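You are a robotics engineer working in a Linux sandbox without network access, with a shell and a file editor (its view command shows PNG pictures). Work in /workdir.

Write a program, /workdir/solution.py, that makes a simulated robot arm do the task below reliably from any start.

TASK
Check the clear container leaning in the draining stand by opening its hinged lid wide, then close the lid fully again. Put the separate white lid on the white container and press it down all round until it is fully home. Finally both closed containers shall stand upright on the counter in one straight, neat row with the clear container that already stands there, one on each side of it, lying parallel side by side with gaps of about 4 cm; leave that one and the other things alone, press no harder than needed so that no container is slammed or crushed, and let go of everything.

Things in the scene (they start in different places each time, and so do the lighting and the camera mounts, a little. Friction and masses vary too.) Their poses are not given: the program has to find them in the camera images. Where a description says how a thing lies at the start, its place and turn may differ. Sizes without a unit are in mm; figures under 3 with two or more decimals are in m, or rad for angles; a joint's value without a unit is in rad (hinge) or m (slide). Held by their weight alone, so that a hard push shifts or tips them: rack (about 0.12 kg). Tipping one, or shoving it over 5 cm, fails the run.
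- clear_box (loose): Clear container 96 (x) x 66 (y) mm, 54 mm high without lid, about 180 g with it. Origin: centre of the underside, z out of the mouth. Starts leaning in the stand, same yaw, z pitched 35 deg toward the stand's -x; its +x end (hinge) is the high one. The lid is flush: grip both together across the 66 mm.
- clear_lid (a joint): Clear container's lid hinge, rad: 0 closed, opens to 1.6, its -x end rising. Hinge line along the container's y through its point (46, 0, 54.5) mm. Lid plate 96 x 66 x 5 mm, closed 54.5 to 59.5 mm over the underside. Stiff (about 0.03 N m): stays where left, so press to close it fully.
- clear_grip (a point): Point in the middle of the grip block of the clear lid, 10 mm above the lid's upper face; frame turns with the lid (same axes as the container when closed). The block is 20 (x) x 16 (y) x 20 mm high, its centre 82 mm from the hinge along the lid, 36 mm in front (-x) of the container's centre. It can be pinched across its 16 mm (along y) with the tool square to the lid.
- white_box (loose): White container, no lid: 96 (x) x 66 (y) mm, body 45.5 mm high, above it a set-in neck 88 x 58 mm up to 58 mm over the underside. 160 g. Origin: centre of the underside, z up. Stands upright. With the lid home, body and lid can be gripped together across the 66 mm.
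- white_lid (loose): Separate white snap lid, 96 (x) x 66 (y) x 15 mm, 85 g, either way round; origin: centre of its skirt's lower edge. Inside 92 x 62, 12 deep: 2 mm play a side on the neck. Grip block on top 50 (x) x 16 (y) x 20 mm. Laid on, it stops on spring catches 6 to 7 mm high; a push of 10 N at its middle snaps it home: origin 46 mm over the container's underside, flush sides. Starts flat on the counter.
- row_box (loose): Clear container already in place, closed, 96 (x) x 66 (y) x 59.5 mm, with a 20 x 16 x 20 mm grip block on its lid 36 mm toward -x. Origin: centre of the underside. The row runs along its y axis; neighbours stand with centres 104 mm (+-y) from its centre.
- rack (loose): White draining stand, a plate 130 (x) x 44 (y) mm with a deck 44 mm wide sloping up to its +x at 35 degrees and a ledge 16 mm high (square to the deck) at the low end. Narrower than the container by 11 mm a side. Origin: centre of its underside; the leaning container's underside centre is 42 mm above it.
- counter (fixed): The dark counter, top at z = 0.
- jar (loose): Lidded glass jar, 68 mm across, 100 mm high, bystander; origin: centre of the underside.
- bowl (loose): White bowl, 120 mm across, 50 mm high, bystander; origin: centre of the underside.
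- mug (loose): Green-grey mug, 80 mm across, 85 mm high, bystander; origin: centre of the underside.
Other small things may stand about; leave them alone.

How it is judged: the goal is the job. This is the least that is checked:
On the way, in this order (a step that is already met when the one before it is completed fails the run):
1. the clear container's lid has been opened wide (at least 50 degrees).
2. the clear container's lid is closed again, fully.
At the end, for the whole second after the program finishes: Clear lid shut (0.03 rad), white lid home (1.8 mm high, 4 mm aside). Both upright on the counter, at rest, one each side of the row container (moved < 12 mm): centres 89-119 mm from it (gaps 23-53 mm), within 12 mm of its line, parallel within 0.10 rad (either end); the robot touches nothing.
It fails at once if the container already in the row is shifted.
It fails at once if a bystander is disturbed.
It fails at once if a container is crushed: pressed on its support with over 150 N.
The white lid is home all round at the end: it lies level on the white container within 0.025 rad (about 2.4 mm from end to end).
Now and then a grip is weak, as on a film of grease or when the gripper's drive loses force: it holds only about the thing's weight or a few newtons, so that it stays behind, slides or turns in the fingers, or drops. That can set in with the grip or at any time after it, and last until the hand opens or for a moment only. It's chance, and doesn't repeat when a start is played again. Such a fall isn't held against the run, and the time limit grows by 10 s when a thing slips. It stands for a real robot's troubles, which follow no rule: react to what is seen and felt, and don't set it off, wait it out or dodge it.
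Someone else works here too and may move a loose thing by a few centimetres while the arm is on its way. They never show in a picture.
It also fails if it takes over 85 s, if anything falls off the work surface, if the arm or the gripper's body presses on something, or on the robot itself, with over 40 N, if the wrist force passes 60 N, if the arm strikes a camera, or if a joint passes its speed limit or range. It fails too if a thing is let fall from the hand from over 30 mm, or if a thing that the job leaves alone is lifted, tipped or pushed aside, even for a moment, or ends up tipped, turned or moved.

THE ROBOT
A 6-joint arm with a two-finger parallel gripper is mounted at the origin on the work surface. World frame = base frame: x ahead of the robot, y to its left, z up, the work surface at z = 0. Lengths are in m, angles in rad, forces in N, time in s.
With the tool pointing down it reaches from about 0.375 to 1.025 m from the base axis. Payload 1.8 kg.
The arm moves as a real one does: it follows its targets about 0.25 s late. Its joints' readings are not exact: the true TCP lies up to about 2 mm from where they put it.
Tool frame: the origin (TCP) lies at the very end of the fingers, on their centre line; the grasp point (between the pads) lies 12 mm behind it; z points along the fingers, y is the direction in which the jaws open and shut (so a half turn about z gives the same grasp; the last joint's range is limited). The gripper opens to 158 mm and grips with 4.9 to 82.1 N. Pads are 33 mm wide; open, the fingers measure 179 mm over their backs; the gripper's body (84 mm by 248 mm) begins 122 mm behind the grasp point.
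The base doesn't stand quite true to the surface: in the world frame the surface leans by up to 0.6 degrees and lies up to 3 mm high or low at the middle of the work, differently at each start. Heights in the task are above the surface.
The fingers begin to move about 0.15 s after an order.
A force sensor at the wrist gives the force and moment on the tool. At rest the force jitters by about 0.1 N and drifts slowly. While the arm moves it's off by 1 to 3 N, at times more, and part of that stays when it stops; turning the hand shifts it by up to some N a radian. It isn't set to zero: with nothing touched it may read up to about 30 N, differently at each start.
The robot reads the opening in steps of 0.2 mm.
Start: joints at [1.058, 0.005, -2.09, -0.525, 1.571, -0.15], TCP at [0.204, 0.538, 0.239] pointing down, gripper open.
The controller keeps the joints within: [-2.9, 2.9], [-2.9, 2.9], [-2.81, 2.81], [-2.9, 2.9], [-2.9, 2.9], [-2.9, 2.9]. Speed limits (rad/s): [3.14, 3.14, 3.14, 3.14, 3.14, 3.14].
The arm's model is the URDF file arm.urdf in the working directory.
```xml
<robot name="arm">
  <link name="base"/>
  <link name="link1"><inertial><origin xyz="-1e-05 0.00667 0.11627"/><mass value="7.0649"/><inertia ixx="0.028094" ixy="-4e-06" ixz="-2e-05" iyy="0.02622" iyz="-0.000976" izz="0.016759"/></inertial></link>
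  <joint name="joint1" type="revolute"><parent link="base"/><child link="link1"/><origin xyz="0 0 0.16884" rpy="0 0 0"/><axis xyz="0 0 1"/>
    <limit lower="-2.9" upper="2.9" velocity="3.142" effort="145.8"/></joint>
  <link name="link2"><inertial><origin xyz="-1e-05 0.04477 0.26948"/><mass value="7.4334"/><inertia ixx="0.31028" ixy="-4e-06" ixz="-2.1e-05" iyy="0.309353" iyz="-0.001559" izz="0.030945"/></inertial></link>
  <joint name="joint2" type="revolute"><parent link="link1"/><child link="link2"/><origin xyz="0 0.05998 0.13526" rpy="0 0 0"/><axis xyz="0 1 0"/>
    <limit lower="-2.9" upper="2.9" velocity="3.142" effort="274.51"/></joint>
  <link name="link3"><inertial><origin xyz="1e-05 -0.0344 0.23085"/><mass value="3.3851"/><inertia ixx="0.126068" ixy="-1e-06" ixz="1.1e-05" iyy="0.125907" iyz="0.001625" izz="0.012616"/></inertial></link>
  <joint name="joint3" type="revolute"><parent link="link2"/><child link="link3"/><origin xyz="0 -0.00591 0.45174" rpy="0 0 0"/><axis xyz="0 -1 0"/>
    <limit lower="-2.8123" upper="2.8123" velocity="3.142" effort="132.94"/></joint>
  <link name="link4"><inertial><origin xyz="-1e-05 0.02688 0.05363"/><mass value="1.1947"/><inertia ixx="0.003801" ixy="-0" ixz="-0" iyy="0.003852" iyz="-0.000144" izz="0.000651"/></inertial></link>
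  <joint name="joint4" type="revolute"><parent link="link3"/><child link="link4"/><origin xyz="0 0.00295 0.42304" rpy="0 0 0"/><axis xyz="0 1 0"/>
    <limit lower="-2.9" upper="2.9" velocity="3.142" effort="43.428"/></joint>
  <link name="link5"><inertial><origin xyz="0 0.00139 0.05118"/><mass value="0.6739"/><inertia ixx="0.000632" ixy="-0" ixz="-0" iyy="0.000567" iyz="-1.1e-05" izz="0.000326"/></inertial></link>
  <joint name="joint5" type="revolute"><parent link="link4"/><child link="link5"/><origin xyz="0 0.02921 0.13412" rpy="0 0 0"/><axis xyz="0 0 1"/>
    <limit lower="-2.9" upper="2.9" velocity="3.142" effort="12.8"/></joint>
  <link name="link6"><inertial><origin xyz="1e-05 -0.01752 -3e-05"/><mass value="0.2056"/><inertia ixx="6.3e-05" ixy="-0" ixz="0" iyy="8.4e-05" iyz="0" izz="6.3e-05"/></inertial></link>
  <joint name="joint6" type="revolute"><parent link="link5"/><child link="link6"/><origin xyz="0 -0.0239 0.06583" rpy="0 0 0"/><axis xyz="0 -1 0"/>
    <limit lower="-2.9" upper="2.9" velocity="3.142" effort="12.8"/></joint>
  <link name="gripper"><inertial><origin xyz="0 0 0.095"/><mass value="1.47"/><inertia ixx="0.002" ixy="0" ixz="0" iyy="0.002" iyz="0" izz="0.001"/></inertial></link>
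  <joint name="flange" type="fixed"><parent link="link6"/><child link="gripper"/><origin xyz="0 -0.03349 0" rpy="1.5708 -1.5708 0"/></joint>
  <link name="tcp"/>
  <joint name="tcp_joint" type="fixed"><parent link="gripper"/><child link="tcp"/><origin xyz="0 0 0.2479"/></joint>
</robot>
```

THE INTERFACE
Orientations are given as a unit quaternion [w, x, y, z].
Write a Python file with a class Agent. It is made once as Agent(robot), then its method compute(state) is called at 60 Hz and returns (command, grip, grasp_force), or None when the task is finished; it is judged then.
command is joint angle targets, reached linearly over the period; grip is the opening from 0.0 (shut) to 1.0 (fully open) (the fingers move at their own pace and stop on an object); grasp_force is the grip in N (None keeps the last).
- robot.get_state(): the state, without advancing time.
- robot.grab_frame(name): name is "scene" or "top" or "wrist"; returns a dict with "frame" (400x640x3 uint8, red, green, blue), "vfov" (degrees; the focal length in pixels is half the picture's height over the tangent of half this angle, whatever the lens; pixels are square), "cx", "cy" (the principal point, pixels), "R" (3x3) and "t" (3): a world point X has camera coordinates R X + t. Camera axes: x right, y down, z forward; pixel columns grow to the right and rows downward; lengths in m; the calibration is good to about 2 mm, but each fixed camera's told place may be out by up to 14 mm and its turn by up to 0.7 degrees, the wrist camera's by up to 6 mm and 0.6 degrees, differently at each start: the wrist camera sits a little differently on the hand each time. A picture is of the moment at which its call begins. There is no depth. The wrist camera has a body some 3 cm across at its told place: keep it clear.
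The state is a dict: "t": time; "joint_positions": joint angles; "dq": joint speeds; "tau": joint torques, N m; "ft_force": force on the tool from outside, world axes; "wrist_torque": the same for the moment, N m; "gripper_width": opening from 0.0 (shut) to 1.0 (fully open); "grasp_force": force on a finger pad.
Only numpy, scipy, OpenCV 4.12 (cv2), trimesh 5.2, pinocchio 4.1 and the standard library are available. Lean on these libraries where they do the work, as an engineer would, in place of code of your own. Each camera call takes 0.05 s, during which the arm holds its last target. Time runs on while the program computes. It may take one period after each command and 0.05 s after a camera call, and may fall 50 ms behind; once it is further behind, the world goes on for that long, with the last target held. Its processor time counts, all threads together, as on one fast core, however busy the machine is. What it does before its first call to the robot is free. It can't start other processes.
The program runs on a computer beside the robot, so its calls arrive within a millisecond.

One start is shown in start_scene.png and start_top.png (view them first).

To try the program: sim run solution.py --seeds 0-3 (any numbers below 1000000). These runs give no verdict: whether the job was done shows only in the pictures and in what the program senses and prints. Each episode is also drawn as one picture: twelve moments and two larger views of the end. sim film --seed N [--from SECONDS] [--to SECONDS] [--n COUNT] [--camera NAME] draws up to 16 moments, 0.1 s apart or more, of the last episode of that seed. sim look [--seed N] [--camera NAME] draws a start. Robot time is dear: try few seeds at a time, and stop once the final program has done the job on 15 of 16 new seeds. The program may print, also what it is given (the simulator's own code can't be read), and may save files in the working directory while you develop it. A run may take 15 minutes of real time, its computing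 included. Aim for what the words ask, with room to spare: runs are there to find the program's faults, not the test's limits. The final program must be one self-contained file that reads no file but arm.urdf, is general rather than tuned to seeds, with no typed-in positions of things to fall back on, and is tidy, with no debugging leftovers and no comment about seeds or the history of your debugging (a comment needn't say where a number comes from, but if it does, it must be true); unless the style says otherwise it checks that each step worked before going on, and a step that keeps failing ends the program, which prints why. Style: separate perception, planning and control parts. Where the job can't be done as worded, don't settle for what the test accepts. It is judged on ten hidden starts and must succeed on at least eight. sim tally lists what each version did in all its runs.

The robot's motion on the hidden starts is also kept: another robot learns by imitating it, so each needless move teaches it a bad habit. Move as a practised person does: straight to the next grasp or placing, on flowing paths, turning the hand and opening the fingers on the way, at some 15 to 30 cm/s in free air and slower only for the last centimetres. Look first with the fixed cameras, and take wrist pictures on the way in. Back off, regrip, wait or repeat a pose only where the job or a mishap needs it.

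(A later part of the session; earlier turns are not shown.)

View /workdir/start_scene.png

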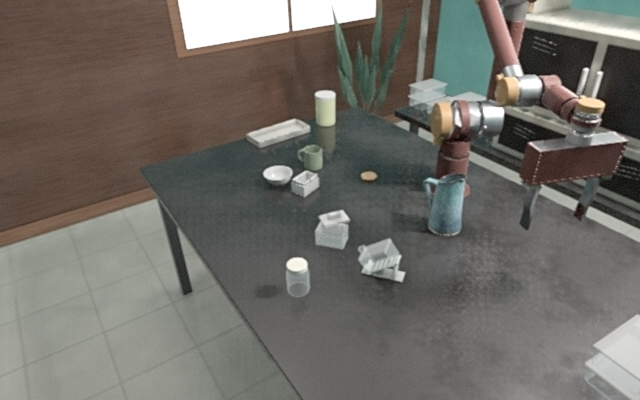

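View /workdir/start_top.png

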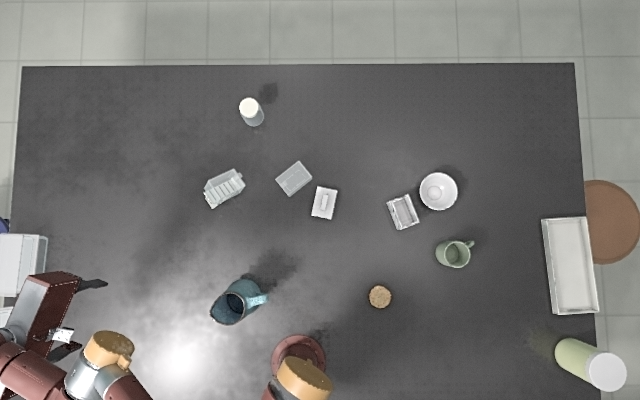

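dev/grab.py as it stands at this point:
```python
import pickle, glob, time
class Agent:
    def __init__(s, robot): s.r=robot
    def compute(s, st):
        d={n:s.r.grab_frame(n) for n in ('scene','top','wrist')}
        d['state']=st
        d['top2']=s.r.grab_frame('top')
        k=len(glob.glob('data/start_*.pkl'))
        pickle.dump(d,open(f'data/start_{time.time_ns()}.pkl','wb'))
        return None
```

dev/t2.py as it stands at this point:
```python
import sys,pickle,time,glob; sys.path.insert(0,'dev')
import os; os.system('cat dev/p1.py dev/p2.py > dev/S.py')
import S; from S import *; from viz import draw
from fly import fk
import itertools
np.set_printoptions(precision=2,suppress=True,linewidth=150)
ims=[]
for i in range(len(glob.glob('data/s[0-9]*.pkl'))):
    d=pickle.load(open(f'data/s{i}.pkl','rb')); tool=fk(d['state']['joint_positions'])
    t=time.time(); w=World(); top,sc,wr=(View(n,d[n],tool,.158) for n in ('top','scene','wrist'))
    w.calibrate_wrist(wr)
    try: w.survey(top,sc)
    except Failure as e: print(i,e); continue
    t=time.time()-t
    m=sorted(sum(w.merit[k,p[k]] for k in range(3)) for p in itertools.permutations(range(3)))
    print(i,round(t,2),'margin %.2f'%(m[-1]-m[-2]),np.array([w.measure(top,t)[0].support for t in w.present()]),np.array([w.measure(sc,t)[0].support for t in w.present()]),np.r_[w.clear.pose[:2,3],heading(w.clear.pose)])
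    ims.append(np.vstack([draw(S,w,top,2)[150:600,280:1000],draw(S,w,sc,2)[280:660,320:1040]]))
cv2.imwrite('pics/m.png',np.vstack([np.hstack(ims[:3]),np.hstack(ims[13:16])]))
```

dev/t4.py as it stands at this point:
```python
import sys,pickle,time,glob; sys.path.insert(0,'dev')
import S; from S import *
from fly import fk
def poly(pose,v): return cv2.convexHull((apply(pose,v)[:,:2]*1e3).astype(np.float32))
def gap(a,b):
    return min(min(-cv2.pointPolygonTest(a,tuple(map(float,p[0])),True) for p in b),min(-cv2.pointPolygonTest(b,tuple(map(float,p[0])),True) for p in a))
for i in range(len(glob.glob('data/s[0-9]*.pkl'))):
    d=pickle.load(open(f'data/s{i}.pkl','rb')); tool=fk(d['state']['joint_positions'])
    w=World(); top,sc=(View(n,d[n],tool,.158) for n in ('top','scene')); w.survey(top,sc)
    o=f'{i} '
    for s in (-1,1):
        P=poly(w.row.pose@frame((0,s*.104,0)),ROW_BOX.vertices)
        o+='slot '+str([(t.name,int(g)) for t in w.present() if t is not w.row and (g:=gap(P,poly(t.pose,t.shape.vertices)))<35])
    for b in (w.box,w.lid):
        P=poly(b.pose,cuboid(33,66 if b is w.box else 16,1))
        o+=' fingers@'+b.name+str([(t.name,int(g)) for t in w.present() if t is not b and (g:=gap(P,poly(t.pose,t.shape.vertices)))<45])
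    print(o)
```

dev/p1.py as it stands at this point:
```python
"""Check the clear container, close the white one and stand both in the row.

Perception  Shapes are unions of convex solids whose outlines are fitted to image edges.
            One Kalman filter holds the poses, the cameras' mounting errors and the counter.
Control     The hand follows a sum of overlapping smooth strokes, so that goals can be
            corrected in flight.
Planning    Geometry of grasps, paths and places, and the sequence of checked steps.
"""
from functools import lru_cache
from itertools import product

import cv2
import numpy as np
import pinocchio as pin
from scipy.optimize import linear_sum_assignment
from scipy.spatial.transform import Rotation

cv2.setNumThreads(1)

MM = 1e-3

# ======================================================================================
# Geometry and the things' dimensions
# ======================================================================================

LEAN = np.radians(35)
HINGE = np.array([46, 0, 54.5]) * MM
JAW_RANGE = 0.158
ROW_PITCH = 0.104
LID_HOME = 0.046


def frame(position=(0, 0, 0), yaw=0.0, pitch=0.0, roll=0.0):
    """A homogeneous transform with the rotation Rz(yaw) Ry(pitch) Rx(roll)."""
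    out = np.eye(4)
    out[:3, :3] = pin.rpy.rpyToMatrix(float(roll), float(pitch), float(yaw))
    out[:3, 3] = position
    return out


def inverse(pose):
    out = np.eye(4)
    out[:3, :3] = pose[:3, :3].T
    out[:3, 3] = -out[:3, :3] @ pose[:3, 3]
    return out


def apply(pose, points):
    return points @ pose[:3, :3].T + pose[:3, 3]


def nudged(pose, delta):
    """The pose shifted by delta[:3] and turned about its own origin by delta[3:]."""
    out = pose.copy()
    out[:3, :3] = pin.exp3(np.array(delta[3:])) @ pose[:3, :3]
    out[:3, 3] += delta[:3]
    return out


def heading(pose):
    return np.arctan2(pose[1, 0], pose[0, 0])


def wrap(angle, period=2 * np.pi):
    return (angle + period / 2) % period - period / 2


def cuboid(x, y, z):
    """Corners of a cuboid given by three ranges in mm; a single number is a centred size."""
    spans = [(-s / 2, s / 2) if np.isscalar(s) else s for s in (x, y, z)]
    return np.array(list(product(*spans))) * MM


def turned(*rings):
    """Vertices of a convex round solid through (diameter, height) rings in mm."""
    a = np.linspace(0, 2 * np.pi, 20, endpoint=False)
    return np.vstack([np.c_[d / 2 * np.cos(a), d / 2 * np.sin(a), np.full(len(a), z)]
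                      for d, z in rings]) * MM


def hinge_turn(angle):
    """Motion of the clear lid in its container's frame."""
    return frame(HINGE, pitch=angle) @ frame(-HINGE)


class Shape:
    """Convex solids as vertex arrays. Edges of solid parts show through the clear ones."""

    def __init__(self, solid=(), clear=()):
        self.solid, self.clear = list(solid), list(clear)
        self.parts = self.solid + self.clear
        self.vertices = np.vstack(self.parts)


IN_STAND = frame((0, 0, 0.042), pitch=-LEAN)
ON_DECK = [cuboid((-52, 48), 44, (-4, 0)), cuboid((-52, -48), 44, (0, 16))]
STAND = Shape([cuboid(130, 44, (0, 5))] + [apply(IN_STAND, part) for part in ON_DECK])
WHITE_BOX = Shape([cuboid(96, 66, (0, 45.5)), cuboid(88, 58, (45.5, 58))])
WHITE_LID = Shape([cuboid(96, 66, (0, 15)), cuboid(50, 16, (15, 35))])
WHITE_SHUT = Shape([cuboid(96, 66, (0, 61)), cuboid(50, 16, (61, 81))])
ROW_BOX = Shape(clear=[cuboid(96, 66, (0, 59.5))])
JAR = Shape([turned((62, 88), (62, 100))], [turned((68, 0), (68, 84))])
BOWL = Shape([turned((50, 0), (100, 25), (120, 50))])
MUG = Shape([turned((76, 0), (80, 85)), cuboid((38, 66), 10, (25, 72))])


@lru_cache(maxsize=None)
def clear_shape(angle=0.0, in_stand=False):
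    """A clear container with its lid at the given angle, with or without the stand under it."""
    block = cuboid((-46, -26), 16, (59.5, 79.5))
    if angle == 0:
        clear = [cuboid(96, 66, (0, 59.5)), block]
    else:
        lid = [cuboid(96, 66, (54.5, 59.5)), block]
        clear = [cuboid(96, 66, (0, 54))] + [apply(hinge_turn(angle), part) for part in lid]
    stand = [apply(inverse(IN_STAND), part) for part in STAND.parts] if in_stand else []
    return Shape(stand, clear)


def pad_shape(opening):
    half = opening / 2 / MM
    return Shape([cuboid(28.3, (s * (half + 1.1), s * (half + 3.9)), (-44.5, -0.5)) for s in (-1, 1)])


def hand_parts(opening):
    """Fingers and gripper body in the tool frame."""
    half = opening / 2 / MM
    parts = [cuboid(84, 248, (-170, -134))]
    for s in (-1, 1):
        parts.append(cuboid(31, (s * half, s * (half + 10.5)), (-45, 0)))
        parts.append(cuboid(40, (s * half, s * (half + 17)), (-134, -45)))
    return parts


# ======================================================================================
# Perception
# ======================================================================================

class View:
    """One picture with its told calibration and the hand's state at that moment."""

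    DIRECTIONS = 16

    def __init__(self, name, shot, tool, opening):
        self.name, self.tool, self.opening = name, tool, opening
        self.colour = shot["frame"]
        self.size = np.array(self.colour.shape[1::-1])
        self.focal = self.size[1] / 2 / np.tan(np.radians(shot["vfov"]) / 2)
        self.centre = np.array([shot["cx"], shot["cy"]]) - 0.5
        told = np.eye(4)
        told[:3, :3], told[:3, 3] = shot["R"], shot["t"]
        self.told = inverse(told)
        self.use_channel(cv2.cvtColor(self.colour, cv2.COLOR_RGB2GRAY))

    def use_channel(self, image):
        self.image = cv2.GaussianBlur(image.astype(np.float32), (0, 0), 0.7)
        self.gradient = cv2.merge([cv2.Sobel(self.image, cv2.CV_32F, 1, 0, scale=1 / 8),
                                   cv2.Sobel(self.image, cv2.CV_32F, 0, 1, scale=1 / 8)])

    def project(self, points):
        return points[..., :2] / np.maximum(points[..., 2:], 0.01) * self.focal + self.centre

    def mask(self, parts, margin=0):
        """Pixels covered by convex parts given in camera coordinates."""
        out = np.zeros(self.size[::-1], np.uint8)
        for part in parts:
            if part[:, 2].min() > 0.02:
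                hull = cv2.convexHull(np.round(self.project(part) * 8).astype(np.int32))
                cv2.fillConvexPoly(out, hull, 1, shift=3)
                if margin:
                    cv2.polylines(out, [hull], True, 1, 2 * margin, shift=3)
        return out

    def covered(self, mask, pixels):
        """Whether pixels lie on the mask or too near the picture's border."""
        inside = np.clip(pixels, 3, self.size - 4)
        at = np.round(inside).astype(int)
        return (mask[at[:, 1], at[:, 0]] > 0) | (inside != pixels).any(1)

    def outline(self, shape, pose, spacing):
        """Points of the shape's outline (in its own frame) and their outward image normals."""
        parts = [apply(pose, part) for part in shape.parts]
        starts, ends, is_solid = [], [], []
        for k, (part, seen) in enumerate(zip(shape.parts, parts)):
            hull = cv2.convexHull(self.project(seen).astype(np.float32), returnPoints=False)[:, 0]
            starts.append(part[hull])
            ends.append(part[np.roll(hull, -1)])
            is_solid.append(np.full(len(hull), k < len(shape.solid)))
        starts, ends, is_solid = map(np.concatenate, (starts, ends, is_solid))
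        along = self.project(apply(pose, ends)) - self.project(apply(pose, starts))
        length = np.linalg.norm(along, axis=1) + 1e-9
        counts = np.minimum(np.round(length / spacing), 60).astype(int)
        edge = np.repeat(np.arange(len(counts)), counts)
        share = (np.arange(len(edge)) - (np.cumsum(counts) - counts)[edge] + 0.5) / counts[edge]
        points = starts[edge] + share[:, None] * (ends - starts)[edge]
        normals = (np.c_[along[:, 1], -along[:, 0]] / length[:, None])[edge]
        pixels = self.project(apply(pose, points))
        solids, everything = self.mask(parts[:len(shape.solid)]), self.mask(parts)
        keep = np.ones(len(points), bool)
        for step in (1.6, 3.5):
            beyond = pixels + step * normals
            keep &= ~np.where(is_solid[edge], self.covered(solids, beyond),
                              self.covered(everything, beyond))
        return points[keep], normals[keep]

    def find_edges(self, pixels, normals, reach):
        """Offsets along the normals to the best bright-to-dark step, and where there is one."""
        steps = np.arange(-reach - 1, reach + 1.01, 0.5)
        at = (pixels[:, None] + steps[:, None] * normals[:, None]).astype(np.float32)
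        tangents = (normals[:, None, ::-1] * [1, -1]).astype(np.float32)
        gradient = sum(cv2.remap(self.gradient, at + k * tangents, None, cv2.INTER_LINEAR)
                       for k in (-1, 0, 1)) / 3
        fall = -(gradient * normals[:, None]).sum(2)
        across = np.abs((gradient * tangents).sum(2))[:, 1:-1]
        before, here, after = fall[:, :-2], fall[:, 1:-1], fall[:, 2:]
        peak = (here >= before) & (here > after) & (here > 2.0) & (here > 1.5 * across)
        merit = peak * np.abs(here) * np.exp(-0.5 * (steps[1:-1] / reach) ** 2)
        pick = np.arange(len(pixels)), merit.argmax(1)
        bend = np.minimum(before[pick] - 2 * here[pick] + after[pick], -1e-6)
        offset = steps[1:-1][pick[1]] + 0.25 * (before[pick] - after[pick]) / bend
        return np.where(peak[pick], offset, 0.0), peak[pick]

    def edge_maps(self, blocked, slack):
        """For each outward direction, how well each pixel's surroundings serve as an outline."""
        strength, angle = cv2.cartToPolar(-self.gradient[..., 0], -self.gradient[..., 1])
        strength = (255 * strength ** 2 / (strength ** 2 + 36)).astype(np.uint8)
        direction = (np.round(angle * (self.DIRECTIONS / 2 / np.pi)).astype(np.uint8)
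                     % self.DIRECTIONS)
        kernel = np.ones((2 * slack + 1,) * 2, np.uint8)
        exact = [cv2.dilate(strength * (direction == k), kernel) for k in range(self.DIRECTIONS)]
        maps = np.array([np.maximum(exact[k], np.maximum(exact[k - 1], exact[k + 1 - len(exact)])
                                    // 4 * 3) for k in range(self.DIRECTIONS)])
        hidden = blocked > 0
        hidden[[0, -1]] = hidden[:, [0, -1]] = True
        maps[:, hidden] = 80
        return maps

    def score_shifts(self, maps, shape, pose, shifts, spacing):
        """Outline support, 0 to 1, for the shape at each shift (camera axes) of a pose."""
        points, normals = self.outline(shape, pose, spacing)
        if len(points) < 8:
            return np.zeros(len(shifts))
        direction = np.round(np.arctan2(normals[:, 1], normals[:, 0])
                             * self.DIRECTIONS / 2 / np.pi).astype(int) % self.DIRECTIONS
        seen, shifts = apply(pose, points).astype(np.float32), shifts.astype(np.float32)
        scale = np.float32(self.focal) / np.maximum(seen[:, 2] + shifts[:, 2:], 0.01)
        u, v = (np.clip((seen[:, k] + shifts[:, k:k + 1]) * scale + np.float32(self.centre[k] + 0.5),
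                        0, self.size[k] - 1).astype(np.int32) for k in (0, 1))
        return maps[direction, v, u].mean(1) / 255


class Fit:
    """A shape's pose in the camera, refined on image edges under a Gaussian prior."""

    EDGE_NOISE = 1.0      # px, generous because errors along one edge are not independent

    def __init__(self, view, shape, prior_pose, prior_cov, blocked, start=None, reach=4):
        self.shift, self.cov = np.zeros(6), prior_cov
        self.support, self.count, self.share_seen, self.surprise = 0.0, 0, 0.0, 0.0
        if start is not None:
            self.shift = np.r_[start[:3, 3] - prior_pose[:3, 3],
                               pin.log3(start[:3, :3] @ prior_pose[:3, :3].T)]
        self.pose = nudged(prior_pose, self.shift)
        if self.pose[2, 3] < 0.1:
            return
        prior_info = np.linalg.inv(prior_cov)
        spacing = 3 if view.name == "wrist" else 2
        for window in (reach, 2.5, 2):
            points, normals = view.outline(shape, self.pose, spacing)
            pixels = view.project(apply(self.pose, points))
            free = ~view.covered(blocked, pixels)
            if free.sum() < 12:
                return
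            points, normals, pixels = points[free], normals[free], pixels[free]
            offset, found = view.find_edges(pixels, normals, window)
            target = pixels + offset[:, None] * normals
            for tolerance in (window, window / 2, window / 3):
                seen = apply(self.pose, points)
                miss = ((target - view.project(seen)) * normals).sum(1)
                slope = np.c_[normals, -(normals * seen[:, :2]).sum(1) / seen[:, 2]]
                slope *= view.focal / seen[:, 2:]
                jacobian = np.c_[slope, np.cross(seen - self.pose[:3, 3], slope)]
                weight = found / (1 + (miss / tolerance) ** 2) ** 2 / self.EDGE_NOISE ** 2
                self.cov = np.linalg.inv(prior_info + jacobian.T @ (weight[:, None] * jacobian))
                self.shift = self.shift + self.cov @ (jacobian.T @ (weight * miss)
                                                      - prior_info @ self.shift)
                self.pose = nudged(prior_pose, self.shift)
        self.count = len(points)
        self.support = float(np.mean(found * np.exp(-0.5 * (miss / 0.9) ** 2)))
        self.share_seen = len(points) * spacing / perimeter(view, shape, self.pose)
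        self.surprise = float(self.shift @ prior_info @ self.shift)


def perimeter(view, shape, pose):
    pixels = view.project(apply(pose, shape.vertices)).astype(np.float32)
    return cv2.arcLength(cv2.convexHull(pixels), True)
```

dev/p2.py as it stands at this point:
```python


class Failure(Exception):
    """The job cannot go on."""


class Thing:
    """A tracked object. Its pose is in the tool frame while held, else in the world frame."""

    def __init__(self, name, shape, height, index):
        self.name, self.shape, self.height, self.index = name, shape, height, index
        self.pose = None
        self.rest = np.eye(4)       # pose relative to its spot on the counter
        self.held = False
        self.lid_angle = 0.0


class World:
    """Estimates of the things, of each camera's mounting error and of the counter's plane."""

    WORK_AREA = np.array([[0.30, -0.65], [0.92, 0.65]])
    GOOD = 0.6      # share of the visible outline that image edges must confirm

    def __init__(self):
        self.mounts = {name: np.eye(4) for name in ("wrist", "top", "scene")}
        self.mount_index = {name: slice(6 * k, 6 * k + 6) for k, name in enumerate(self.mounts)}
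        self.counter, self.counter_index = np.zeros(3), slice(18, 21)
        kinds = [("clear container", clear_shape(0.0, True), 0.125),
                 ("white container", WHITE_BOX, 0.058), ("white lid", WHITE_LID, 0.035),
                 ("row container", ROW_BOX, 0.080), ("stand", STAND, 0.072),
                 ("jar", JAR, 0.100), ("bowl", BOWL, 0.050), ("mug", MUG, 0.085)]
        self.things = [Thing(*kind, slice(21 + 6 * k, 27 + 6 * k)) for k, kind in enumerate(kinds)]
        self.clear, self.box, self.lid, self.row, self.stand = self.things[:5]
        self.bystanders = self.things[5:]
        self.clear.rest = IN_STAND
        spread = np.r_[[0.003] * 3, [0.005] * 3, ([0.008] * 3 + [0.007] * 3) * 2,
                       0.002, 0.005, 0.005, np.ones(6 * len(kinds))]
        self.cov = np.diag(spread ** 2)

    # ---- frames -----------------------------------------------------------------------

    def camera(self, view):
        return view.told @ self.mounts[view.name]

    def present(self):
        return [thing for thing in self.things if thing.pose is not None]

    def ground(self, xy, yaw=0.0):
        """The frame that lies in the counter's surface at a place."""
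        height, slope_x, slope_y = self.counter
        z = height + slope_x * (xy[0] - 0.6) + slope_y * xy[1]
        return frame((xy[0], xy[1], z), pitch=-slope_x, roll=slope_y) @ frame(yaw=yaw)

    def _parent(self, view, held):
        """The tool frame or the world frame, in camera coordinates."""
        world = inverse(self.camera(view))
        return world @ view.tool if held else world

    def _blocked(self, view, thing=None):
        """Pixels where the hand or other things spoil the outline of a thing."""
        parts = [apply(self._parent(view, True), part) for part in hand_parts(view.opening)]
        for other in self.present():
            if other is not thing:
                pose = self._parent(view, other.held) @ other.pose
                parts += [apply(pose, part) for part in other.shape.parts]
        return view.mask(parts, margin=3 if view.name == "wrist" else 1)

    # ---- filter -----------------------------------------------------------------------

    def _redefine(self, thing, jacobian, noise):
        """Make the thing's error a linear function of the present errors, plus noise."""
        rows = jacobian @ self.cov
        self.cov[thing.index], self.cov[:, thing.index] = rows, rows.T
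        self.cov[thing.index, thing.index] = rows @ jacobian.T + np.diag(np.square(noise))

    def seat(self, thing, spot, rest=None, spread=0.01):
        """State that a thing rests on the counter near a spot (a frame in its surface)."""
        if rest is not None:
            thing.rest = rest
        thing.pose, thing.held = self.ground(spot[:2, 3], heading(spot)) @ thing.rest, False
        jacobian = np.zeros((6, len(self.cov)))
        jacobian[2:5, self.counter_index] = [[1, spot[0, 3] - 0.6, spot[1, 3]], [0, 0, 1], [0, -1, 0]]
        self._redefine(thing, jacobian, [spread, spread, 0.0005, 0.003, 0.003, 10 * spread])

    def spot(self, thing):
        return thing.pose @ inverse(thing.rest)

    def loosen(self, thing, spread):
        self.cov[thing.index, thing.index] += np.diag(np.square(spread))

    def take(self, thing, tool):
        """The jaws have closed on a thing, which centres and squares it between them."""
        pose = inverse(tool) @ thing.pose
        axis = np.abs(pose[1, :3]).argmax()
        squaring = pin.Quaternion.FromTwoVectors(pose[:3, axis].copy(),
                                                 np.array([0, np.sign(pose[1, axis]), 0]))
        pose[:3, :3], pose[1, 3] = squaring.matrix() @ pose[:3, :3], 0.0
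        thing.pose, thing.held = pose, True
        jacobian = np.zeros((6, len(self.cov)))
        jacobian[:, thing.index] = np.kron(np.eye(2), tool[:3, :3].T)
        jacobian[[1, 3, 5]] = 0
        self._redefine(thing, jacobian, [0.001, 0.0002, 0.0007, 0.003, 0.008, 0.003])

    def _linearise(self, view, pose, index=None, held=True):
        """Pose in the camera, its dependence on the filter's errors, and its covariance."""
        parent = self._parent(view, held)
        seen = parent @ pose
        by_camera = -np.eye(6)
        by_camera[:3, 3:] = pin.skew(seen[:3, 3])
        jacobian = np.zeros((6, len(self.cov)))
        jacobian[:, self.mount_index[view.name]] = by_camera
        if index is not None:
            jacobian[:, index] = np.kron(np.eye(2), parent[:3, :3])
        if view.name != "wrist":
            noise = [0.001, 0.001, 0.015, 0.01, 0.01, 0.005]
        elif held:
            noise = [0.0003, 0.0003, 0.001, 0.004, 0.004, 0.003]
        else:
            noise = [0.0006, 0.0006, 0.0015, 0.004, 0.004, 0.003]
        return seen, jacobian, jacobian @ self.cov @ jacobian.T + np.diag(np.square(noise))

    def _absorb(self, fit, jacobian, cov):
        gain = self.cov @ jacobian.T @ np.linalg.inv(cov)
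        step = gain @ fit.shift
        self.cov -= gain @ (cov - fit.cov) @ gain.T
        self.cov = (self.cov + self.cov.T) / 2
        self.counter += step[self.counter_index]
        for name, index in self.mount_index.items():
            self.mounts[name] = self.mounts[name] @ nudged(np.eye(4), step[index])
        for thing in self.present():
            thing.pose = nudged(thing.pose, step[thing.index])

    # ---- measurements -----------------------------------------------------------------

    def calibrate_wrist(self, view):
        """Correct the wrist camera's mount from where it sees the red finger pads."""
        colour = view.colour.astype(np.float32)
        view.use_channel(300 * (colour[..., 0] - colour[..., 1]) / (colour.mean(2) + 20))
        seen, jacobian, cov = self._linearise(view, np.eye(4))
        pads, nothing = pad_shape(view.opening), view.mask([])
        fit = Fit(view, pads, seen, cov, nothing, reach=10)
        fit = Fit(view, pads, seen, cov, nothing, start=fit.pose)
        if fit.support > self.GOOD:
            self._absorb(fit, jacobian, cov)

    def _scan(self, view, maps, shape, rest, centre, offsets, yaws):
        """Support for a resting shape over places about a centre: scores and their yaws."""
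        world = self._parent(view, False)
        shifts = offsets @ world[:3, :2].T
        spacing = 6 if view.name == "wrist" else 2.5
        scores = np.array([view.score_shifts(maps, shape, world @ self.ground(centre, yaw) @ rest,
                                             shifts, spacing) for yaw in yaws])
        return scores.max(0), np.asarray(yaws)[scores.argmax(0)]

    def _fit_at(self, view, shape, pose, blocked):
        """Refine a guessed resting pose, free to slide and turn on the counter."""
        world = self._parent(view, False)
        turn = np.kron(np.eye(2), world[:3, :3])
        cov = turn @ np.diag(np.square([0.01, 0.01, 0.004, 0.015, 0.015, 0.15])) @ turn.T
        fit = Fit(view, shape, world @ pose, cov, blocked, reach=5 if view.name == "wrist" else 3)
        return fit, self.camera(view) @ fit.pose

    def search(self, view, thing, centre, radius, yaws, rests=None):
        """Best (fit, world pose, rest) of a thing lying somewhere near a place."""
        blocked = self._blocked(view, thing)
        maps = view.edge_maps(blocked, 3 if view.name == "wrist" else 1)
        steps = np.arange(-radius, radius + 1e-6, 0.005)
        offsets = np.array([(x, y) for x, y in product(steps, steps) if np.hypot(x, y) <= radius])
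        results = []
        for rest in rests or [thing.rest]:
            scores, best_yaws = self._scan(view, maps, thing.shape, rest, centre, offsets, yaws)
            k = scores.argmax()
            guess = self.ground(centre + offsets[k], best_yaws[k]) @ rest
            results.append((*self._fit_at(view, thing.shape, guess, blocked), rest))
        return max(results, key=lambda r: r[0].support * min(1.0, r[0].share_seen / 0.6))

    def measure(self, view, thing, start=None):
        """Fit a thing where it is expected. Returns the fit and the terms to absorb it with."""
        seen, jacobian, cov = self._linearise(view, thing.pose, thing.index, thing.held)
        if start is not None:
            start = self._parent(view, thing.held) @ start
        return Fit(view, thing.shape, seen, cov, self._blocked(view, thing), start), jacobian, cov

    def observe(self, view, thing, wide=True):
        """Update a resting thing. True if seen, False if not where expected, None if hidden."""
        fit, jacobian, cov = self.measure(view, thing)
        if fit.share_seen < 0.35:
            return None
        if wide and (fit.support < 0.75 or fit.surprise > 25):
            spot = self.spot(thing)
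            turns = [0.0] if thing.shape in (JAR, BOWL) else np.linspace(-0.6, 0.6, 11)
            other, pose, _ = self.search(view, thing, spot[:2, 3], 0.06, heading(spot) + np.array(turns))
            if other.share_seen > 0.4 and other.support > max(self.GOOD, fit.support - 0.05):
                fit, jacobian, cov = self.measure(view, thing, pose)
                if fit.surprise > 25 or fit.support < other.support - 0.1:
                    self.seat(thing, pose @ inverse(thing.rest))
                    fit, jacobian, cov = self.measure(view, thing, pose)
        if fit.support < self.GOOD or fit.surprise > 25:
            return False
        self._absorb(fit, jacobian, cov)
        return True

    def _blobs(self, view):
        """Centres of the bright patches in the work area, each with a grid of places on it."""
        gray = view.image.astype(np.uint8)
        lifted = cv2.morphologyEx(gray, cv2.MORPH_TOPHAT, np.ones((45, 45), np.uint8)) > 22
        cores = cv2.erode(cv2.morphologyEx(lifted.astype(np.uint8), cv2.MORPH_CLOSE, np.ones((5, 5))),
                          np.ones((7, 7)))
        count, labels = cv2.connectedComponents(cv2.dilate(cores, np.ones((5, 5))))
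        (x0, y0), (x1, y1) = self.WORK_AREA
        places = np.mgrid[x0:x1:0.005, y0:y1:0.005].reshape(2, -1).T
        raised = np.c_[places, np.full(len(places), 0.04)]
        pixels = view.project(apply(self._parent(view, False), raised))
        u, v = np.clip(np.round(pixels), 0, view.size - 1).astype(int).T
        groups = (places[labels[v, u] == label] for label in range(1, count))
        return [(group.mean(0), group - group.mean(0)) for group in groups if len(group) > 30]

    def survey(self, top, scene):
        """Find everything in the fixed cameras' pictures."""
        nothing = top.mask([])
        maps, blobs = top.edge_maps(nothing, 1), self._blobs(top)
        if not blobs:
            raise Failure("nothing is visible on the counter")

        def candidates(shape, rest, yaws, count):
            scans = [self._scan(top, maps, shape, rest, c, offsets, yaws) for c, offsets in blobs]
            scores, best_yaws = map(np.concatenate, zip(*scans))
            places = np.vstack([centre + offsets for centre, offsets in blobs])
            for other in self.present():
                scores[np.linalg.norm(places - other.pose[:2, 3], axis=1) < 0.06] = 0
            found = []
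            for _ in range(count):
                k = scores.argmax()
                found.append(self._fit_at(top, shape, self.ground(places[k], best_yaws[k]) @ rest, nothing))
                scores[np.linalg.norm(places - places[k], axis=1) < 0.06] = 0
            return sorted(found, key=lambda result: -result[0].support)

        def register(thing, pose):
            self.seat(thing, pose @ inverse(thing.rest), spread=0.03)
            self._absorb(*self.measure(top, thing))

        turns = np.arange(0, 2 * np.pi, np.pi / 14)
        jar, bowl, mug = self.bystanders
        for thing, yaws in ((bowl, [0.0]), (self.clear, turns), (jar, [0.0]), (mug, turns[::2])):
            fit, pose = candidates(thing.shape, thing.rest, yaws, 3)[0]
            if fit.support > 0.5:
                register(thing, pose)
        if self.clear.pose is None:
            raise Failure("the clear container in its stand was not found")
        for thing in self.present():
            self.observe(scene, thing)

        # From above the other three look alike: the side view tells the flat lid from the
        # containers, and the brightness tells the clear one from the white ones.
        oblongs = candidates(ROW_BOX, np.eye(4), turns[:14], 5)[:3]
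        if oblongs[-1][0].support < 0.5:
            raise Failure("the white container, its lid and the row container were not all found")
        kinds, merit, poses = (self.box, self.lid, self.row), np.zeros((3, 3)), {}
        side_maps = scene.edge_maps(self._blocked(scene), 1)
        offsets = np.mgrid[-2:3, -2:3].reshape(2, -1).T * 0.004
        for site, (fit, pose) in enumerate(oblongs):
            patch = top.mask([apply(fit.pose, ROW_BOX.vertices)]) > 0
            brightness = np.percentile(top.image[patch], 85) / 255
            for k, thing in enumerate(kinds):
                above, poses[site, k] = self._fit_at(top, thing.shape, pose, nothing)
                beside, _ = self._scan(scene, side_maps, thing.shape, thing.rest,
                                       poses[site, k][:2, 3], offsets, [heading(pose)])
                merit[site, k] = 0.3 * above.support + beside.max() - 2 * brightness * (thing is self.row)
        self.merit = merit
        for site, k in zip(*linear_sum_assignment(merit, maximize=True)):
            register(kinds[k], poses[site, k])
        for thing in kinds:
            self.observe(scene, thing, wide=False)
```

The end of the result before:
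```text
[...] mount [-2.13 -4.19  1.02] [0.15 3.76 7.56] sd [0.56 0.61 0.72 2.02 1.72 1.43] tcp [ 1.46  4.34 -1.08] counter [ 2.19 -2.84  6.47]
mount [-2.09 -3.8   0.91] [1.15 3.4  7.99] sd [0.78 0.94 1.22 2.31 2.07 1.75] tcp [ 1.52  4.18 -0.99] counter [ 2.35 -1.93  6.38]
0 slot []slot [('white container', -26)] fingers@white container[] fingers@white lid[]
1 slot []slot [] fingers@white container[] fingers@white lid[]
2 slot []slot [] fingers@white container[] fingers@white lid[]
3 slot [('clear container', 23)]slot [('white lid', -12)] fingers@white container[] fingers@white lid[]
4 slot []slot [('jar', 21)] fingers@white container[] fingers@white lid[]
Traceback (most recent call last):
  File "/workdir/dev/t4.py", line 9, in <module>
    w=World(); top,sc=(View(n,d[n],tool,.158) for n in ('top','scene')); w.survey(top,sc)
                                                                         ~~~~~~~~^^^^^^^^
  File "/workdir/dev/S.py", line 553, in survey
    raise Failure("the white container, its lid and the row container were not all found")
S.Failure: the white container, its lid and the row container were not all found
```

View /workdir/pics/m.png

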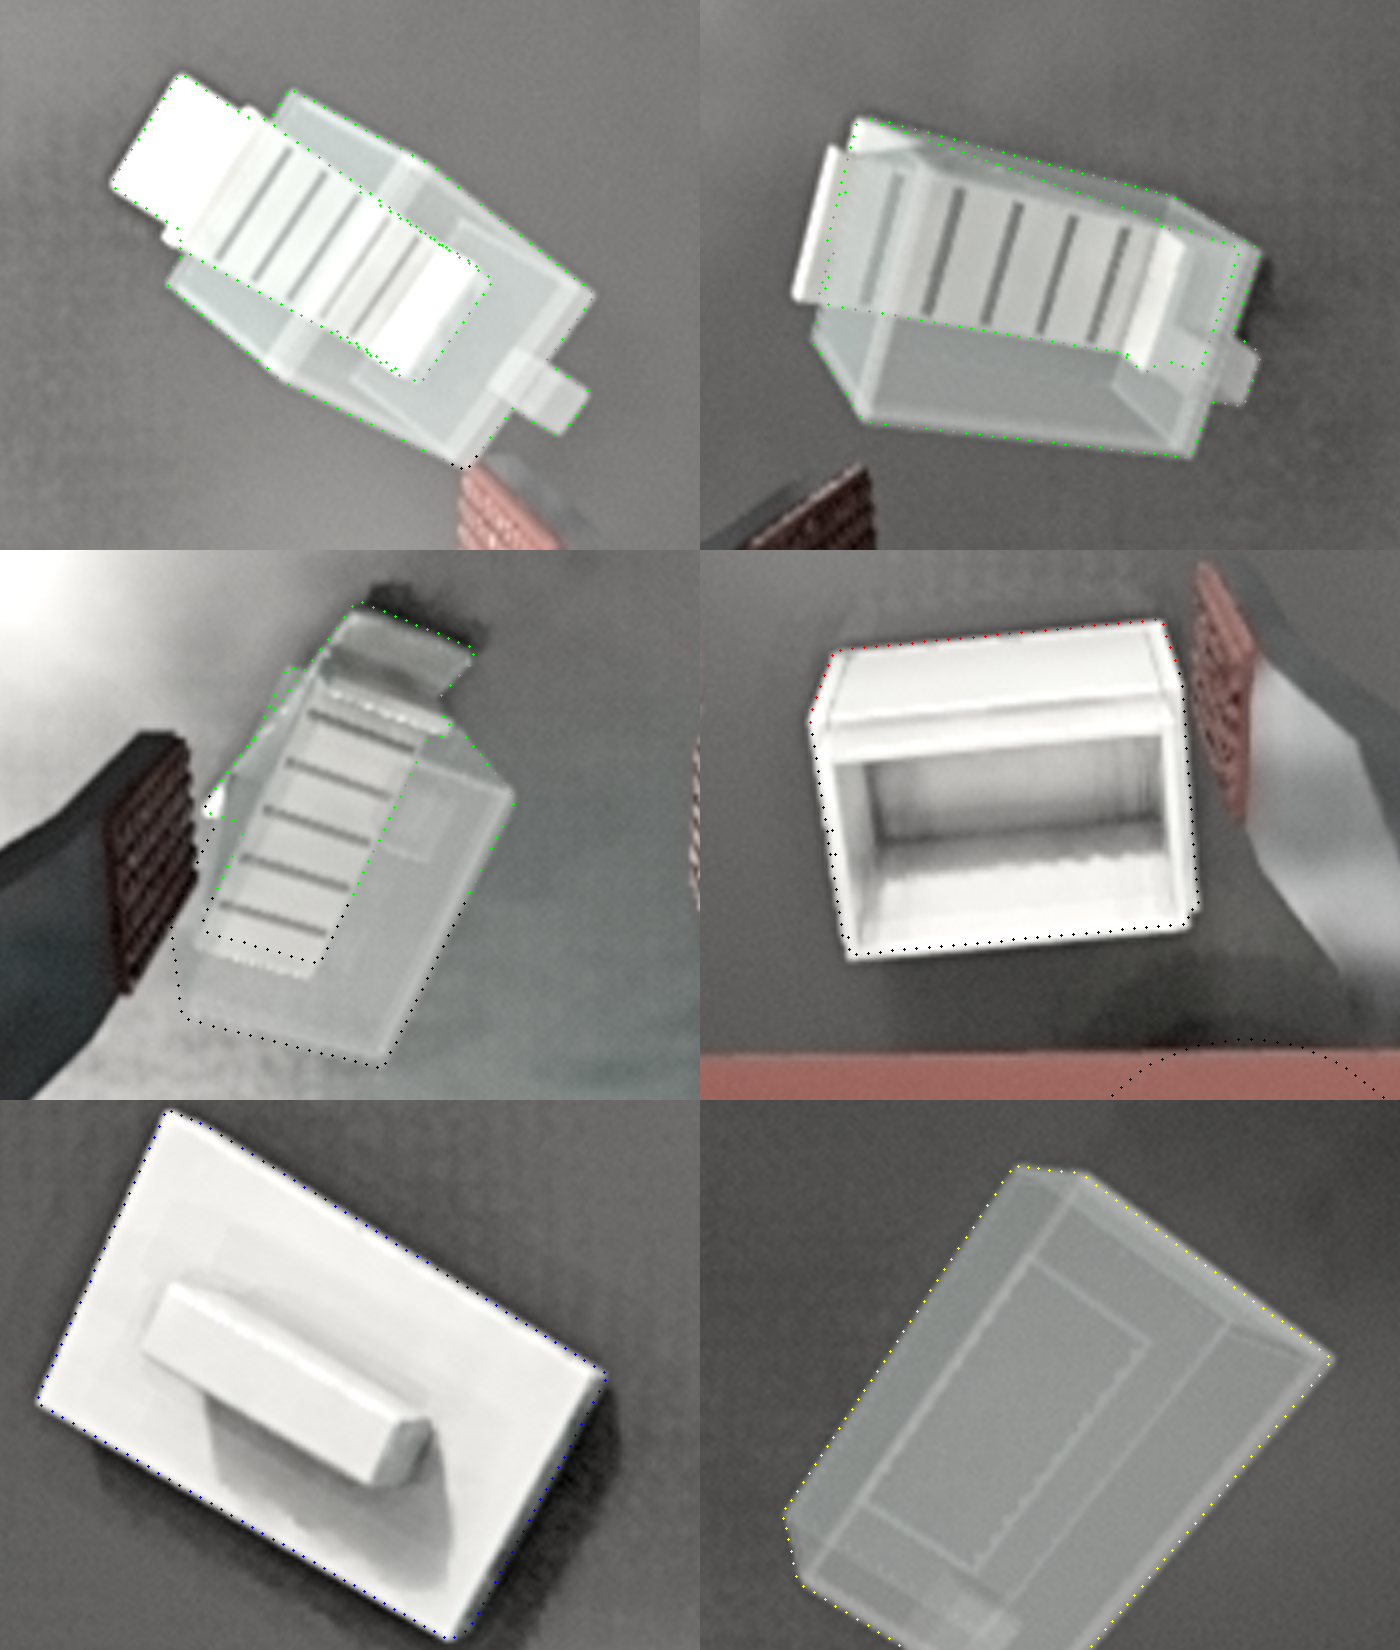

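```bash
cd /workdir; python3 - <<'E'
s=open('dev/p1.py').read()
s=s.replace("ON_DECK = [cuboid((-52, 48), 44, (-4, 0)), cuboid((-52, -48), 44, (0, 16))]","ON_DECK = [cuboid((-54, 55), 44, (-5, 0)), cuboid((-54, -48), 44, (0, 16))]")
a=s.index('def hand_parts'); b=s.index('# =====',a)
s=s[:a]+'''def hand_parts(opening):
    """What the wrist camera sees of the hand, in the tool frame."""
    half = opening / 2 / MM
    parts = [cuboid(48, 248, (-170, -150))]
    for s in (-1, 1):
        pad = cuboid(29, (s * half, s * (half + 8)), (-45, 0))
        root = cuboid(24, (s * (half + 4), s * (half + 18)), (-150, -80))
        rail = cuboid(56, (s * (half + 8), s * (half + 70)), (-170, -150))
        parts += [pad, np.vstack([pad[::2], root]), rail]
    return parts


'''+s[b:]
open('dev/p1.py','w').write(s)
s=open('dev/p2.py').read()
s=s.replace('''        for thing, yaws in ((bowl, [0.0]), (self.clear, turns), (jar, [0.0]), (mug, turns[::2])):
            fit, pose = candidates(thing.shape, thing.rest, yaws, 3)[0]
            if fit.support > 0.5:
                register(thing, pose)
''','''
        def locate(thing, yaws):
            fit, pose = candidates(thing.shape, thing.rest, yaws, 3)[0]
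            if fit.support > 0.5:
                register(thing, pose)
                self.observe(scene, thing)

        locate(bowl, [0.0])
        locate(self.clear, turns)
''').replace('''        for thing in self.present():
            self.observe(scene, thing)

''','\n').replace('''            self.observe(scene, thing, wide=False)
''','''            self.observe(scene, thing, wide=False)
        locate(mug, turns[::2])
        locate(jar, [0.0])
''').replace('''        cores = cv2.erode(''','''        lifted |= np.ptp(view.colour, axis=2) > 14
        cores = cv2.erode(''')
open('dev/p2.py','w').write(s)
E
sim run dev/grab.py --seeds 20-59 | tail -1; cd data; i=20; for f in $(ls start_*.pkl | sort); do mv $f s$i.pkl; i=$((i+1)); done; cd ..; python3 dev/t2.py | cut -c1-150; python3 dev/t4.py | sed 's/fingers@white [a-z]*\[\]//g' | grep "("
```

```text
40 run
0 0.39 margin 0.22 [0.83 0.86 0.99 0.99 0.82 0.99 0.84] [0.9  0.93 0.91 0.99 0.82 0.85 0.78] [0.49 0.23 2.52]
1 0.38 margin 0.42 [0.79 0.96 0.99 0.99 0.86 0.99 0.92] [0.82 0.93 0.98 0.99 0.88 0.89 0.8 ] [0.48 0.29 1.82]
2 0.41 margin 0.30 [0.85 0.91 0.99 0.98 0.78 0.99 0.93] [0.88 0.92 0.99 0.95 0.93 0.95 0.89] [0.57 0.29 2.28]
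3 0.39 margin 0.31 [0.86 0.85 0.99 1.   0.84 0.99 0.95] [0.84 0.85 0.97 0.97 0.86 0.91 0.81] [0.53 0.2  2.42]
4 0.37 margin 0.40 [0.84 0.92 1.   0.99 0.87 1.   0.9 ] [0.85 0.92 0.97 0.9  0.86 0.93 0.79] [0.58 0.27 2.19]
5 the white container, its lid and the row container were not all found
6 0.37 margin 0.16 [0.79 0.93 1.   0.99 0.89 0.99 0.75] [0.78 0.92 0.75 0.99 0.82 0.87 0.66] [0.6  0.25 1.91]
7 0.35 margin 0.28 [0.84 0.84 1.   0.99 0.88 0.99 0.92] [0.84 0.87 0.95 0.92 0.85 0.87 0.79] [0.42 0.25 2.35]
8 0.39 margin 0.30 [0.89 0.87 0.99 0.98 0.89 0.99 0.87] [0.84 0.92 0.92 0.99 0.85 0.92 0.67] [0.39 0.42 2.87]
9 0.45 margin 0.35 [0.83 0.97 0.99 1.   0.78 0.99 0.91] [0.91 0.92 0.97 0.99 0.91 0.96 0.74] [0.5  0.31 2.73]
10 0.38 margin 0.29 [0.84 0.9  0.99 1.   0.81 0.99 0.95] [0.88 0.93 0.98 0.98 0.91 0.93 0.81] [0.46 0.39 2.22]
11 0.38 margin 0.33 [0.86 0.86 1.   0.98 0.85 1.   0.93] [0.87 0.85 0.96 0.98 0.85 0.89 0.76] [0.56 0.36 2.3 ]
12 0.38 margin 0.35 [0.8  0.91 0.99 0.98 0.75 0.99 0.85] [0.88 0.87 0.98 0.89 0.9  0.93 0.8 ] [0.4  0.35 2.09]
13 0.39 margin 0.40 [0.84 0.91 1.   0.99 0.83 0.99 0.93] [0.89 0.9  0.98 0.96 0.9  0.95 0.83] [0.42 0.43 2.45]
14 0.35 margin 0.36 [0.87 0.8  0.99 0.99 0.75 0.99 0.92] [0.86 0.94 0.96 0.98 0.89 0.91 0.8 ] [0.5  0.29 2.23]
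15 0.38 margin 0.43 [0.86 0.83 0.99 0.98 0.82 0.99 0.89] [0.91 0.95 0.96 0.99 0.88 0.94 0.78] [0.6  0.35 2.27]
16 0.38 margin 0.33 [0.86 0.94 0.99 0.97 0.74 0.99 0.91] [0.9  0.94 0.94 0.92 0.9  0.93 0.71] [0.61 0.32 2.  ]
17 0.41 margin 0.48 [0.85 0.89 0.99 0.98 0.89 1.   0.88] [0.84 0.86 0.86 0.96 0.84 0.88 0.74] [0.55 0.27 2.25]
18 0.36 margin 0.34 [0.76 0.83 1.   0.99 0.78 0.99 0.89] [0.88 0.94 0.92 0.99 0.92 0.97 0.75] [0.42 0.37 1.82]
19 0.34 margin 0.50 [0.72 0.89 1.   0.97 0.87 0.99 0.95] [0.82 0.9  0.92 1.   0.87 0.91 0.83] [0.58 0.31 1.57]
20 0.45 margin 0.11 [0.82 0.86 0.99 0.99 0.89 0.99 0.82] [0.81 0.85 0.82 0.99 0.82 0.85 0.75] [0.52 0.16 2.49]
21 0.38 margin 0.43 [0.7  0.97 0.99 0.95 0.84 0.99 0.91] [0.8  0.93 0.94 0.99 0.87 0.85 0.78] [0.56 0.25 1.47]
22 0.4 margin 0.43 [0.67 0.93 0.99 0.99 0.87 0.99 0.95] [0.83 0.94 0.94 0.9  0.86 0.81 0.74] [0.5  0.35 1.75]
23 0.39 margin 0.31 [0.86 0.95 0.99 0.99 0.85 0.99 0.93] [0.87 0.91 0.98 0.98 0.86 0.91 0.76] [0.54 0.22 2.15]
24 0.43 margin 0.42 [0.88 0.95 0.99 0.99 0.88 0.99 0.92] [0.87 0.89 0.92 0.96 0.84 0.92 0.68] [0.4  0.37 2.21]
25 0.41 margin 0.47 [0.72 0.94 0.99 0.98 0.88 0.99 0.89] [0.8  0.88 0.88 0.98 0.84 0.92 0.73] [0.47 0.3  1.81]
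26 0.38 margin 0.37 [0.74 0.88 1.   0.99 0.77 0.99 0.89] [0.89 0.88 0.92 0.99 0.92 0.96 0.78] [0.37 0.36 2.04]
27 0.38 margin 0.38 [0.87 0.84 0.98 0.99 0.86 0.99 0.93] [0.86 0.9  0.96 0.92 0.88 0.92 0.76] [0.52 0.28 2.19]
28 0.41 margin 0.32 [0.84 0.92 0.99 0.99 0.91 0.99 0.9 ] [0.79 0.88 0.92 0.99 0.85 0.87 0.7 ] [0.55 0.24 2.14]
29 0.38 margin 0.36 [0.83 0.95 1.   0.98 0.75 0.99 0.94] [0.87 0.9  0.98 0.97 0.92 0.96 0.83] [0.4  0.36 2.83]
30 0.41 margin 0.32 [0.72 0.88 1.   0.99 0.84 0.99 0.9 ] [0.84 0.92 0.95 0.92 0.85 0.89 0.77] [0.37 0.36 2.04]
31 0.36 margin 0.38 [0.88 0.94 0.97 0.97 0.87 0.99 0.91] [0.84 0.96 0.88 0.93 0.86 0.92 0.73] [0.56 0.2  2.03]
32 0.39 margin 0.40 [0.85 0.85 1.   0.99 0.85 0.99 0.9 ] [0.89 0.93 0.89 0.9  0.85 0.83 0.71] [0.5  0.34 2.34]
33 0.42 margin 0.48 [0.82 0.89 1.   0.99 0.86 0.99 0.93] [0.88 0.9  0.92 0.98 0.86 0.85 0.78] [0.42 0.37 2.51]
34 0.39 margin 0.02 [0.9  0.93 1.   0.91 0.9  0.99 0.86] [0.8  0.64 0.96 0.91 0.83 0.87 0.7 ] [0.47 0.41 2.12]
35 0.39 margin 0.27 [0.74 0.88 1.   0.99 0.84 0.99 0.95] [0.85 0.93 0.97 0.97 0.89 0.95 0.84] [0.4  0.18 2.28]
36 0.39 margin 0.36 [0.8  0.93 0.99 1.   0.86 0.99 0.9 ] [0.83 0.9  0.95 0.97 0.87 0.96 0.78] [0.46 0.22 1.81]
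37 0.45 margin 0.15 [0.75 0.94 0.99 0.98 0.89 0.99 0.88] [0.75 0.9  0.93 1.   0.82 0.81 0.62] [0.53 0.19 2.46]
38 0.35 margin 0.35 [0.84 0.83 0.99 0.99 0.86 0.99 0.91] [0.86 0.9  0.86 0.97 0.84 0.87 0.77] [0.56 0.23 2.3 ]
39 the white container, its lid and the row container were not all found
40 0.36 margin 0.13 [0.78 0.91 0.99 0.99 0.9  0.99 0.81] [0.81 0.87 0.82 0.91 0.83 0.79 0.74] [0.42 0.33 2.06]
41 0.37 margin 0.37 [0.86 0.94 1.   0.99 0.82 0.99 0.76] [0.86 0.92 0.97 0.99 0.88 0.81 0.83] [0.48 0.28 2.25]
42 0.37 margin 0.32 [0.85 0.87 0.99 0.99 0.82 0.99 0.92] [0.9  0.94 0.99 0.92 0.89 0.91 0.74] [0.46 0.25 2.43]
43 0.36 margin 0.30 [0.85 0.79 0.99 0.99 0.77 0.99 0.88] [0.89 0.9  0.93 0.91 0.92 0.97 0.78] [0.46 0.33 2.45]
44 0.36 margin 0.28 [0.87 0.87 0.99 0.99 0.89 0.99] [0.85 0.95 0.89 0.98 0.87 0.94] [0.45 0.28 2.37]
45 0.43 margin 0.09 [0.78 0.88 1.   0.99 0.89 0.99 0.87] [0.83 0.92 0.83 0.98 0.82 0.83 0.71] [0.51 0.22 2.06]
46 0.4 margin 0.39 [0.83 0.94 0.99 0.99 0.87 0.99 0.84] [0.87 0.94 0.79 0.93 0.83 0.82 0.71] [0.56 0.4  2.41]
47 0.34 margin 0.39 [0.85 0.93 0.97 0.99 0.87 0.99 0.94] [0.87 0.96 0.93 0.97 0.86 0.91 0.78] [0.49 0.18 2.75]
48 0.36 margin 0.37 [0.84 0.91 0.99 0.99 0.87 0.99 0.93] [0.85 0.94 0.92 0.98 0.86 0.9  0.75] [0.52 0.32 2.23]
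49 0.4 margin 0.11 [0.71 0.92 1.   0.99 0.91 0.99 0.89] [0.8  0.94 0.95 0.99 0.84 0.92 0.73] [0.46 0.2  1.97]
50 0.36 margin 0.28 [0.87 0.87 0.99 0.99 0.84 0.99 0.9 ] [0.82 0.89 0.86 0.97 0.86 0.9  0.83] [0.45 0.29 2.92]
51 0.36 margin 0.38 [0.86 0.95 0.99 0.99 0.82 0.99 0.96] [0.87 0.92 0.95 0.98 0.9  0.94 0.81] [0.52 0.28 2.42]
52 0.42 margin 0.31 [0.75 0.86 1.   0.97 0.84 0.99 0.93] [0.82 0.91 0.91 0.91 0.85 0.89 0.8 ] [0.42 0.23 2.25]
53 0.41 margin 0.32 [0.85 0.93 0.99 0.99 0.9  0.99 0.89] [0.89 0.85 0.95 0.98 0.86 0.93 0.78] [0.47 0.34 2.7 ]
54 0.45 margin 0.41 [0.88 0.91 1.   0.99 0.87 0.99 0.9 ] [0.82 0.91 0.96 0.95 0.86 0.89 0.73] [0.42 0.24 2.56]
55 0.37 margin 0.36 [0.9  0.87 1.   0.99 0.84 0.99] [0.83 0.94 0.99 0.99 0.94 0.97] [0.54 0.21 2.07]
56 0.37 margin 0.31 [0.88 0.84 1.   0.99 0.85 0.99 0.92] [0.88 0.9  0.93 0.97 0.87 0.91 0.78] [0.55 0.28 2.31]
57 0.39 margin 0.44 [0.85 0.93 0.99 0.96 0.81 0.99 0.94] [0.86 0.87 0.96 1.   0.88 0.93 0.79] [0.61 0.31 1.96]
58 0.39 margin 0.36 [0.86 0.91 0.99 0.99 0.75 1.  ] [0.91 0.92 0.96 0.98 0.9  0.93] [0.52 0.24 1.94]
59 0.36 margin 0.34 [0.81 0.95 0.99 1.   0.83 0.99 0.91] [0.83 0.94 0.87 0.99 0.86 0.93 0.76] [0.48 0.23 1.9 ]
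0 slot []slot [('white container', -26)]  
3 slot [('clear container', 23)]slot [('white lid', -12)]  
4 slot []slot [('jar', 21)]  
Traceback (most recent call last):
  File "/workdir/dev/t4.py", line 9, in <module>
    w=World(); top,sc=(View(n,d[n],tool,.158) for n in ('top','scene')); w.survey(top,sc)
                                                                         ~~~~~~~~^^^^^^^^
  File "/workdir/dev/S.py", line 559, in survey
    raise Failure("the white container, its lid and the row container were not all found")
S.Failure: the white container, its lid and the row container were not all found
```

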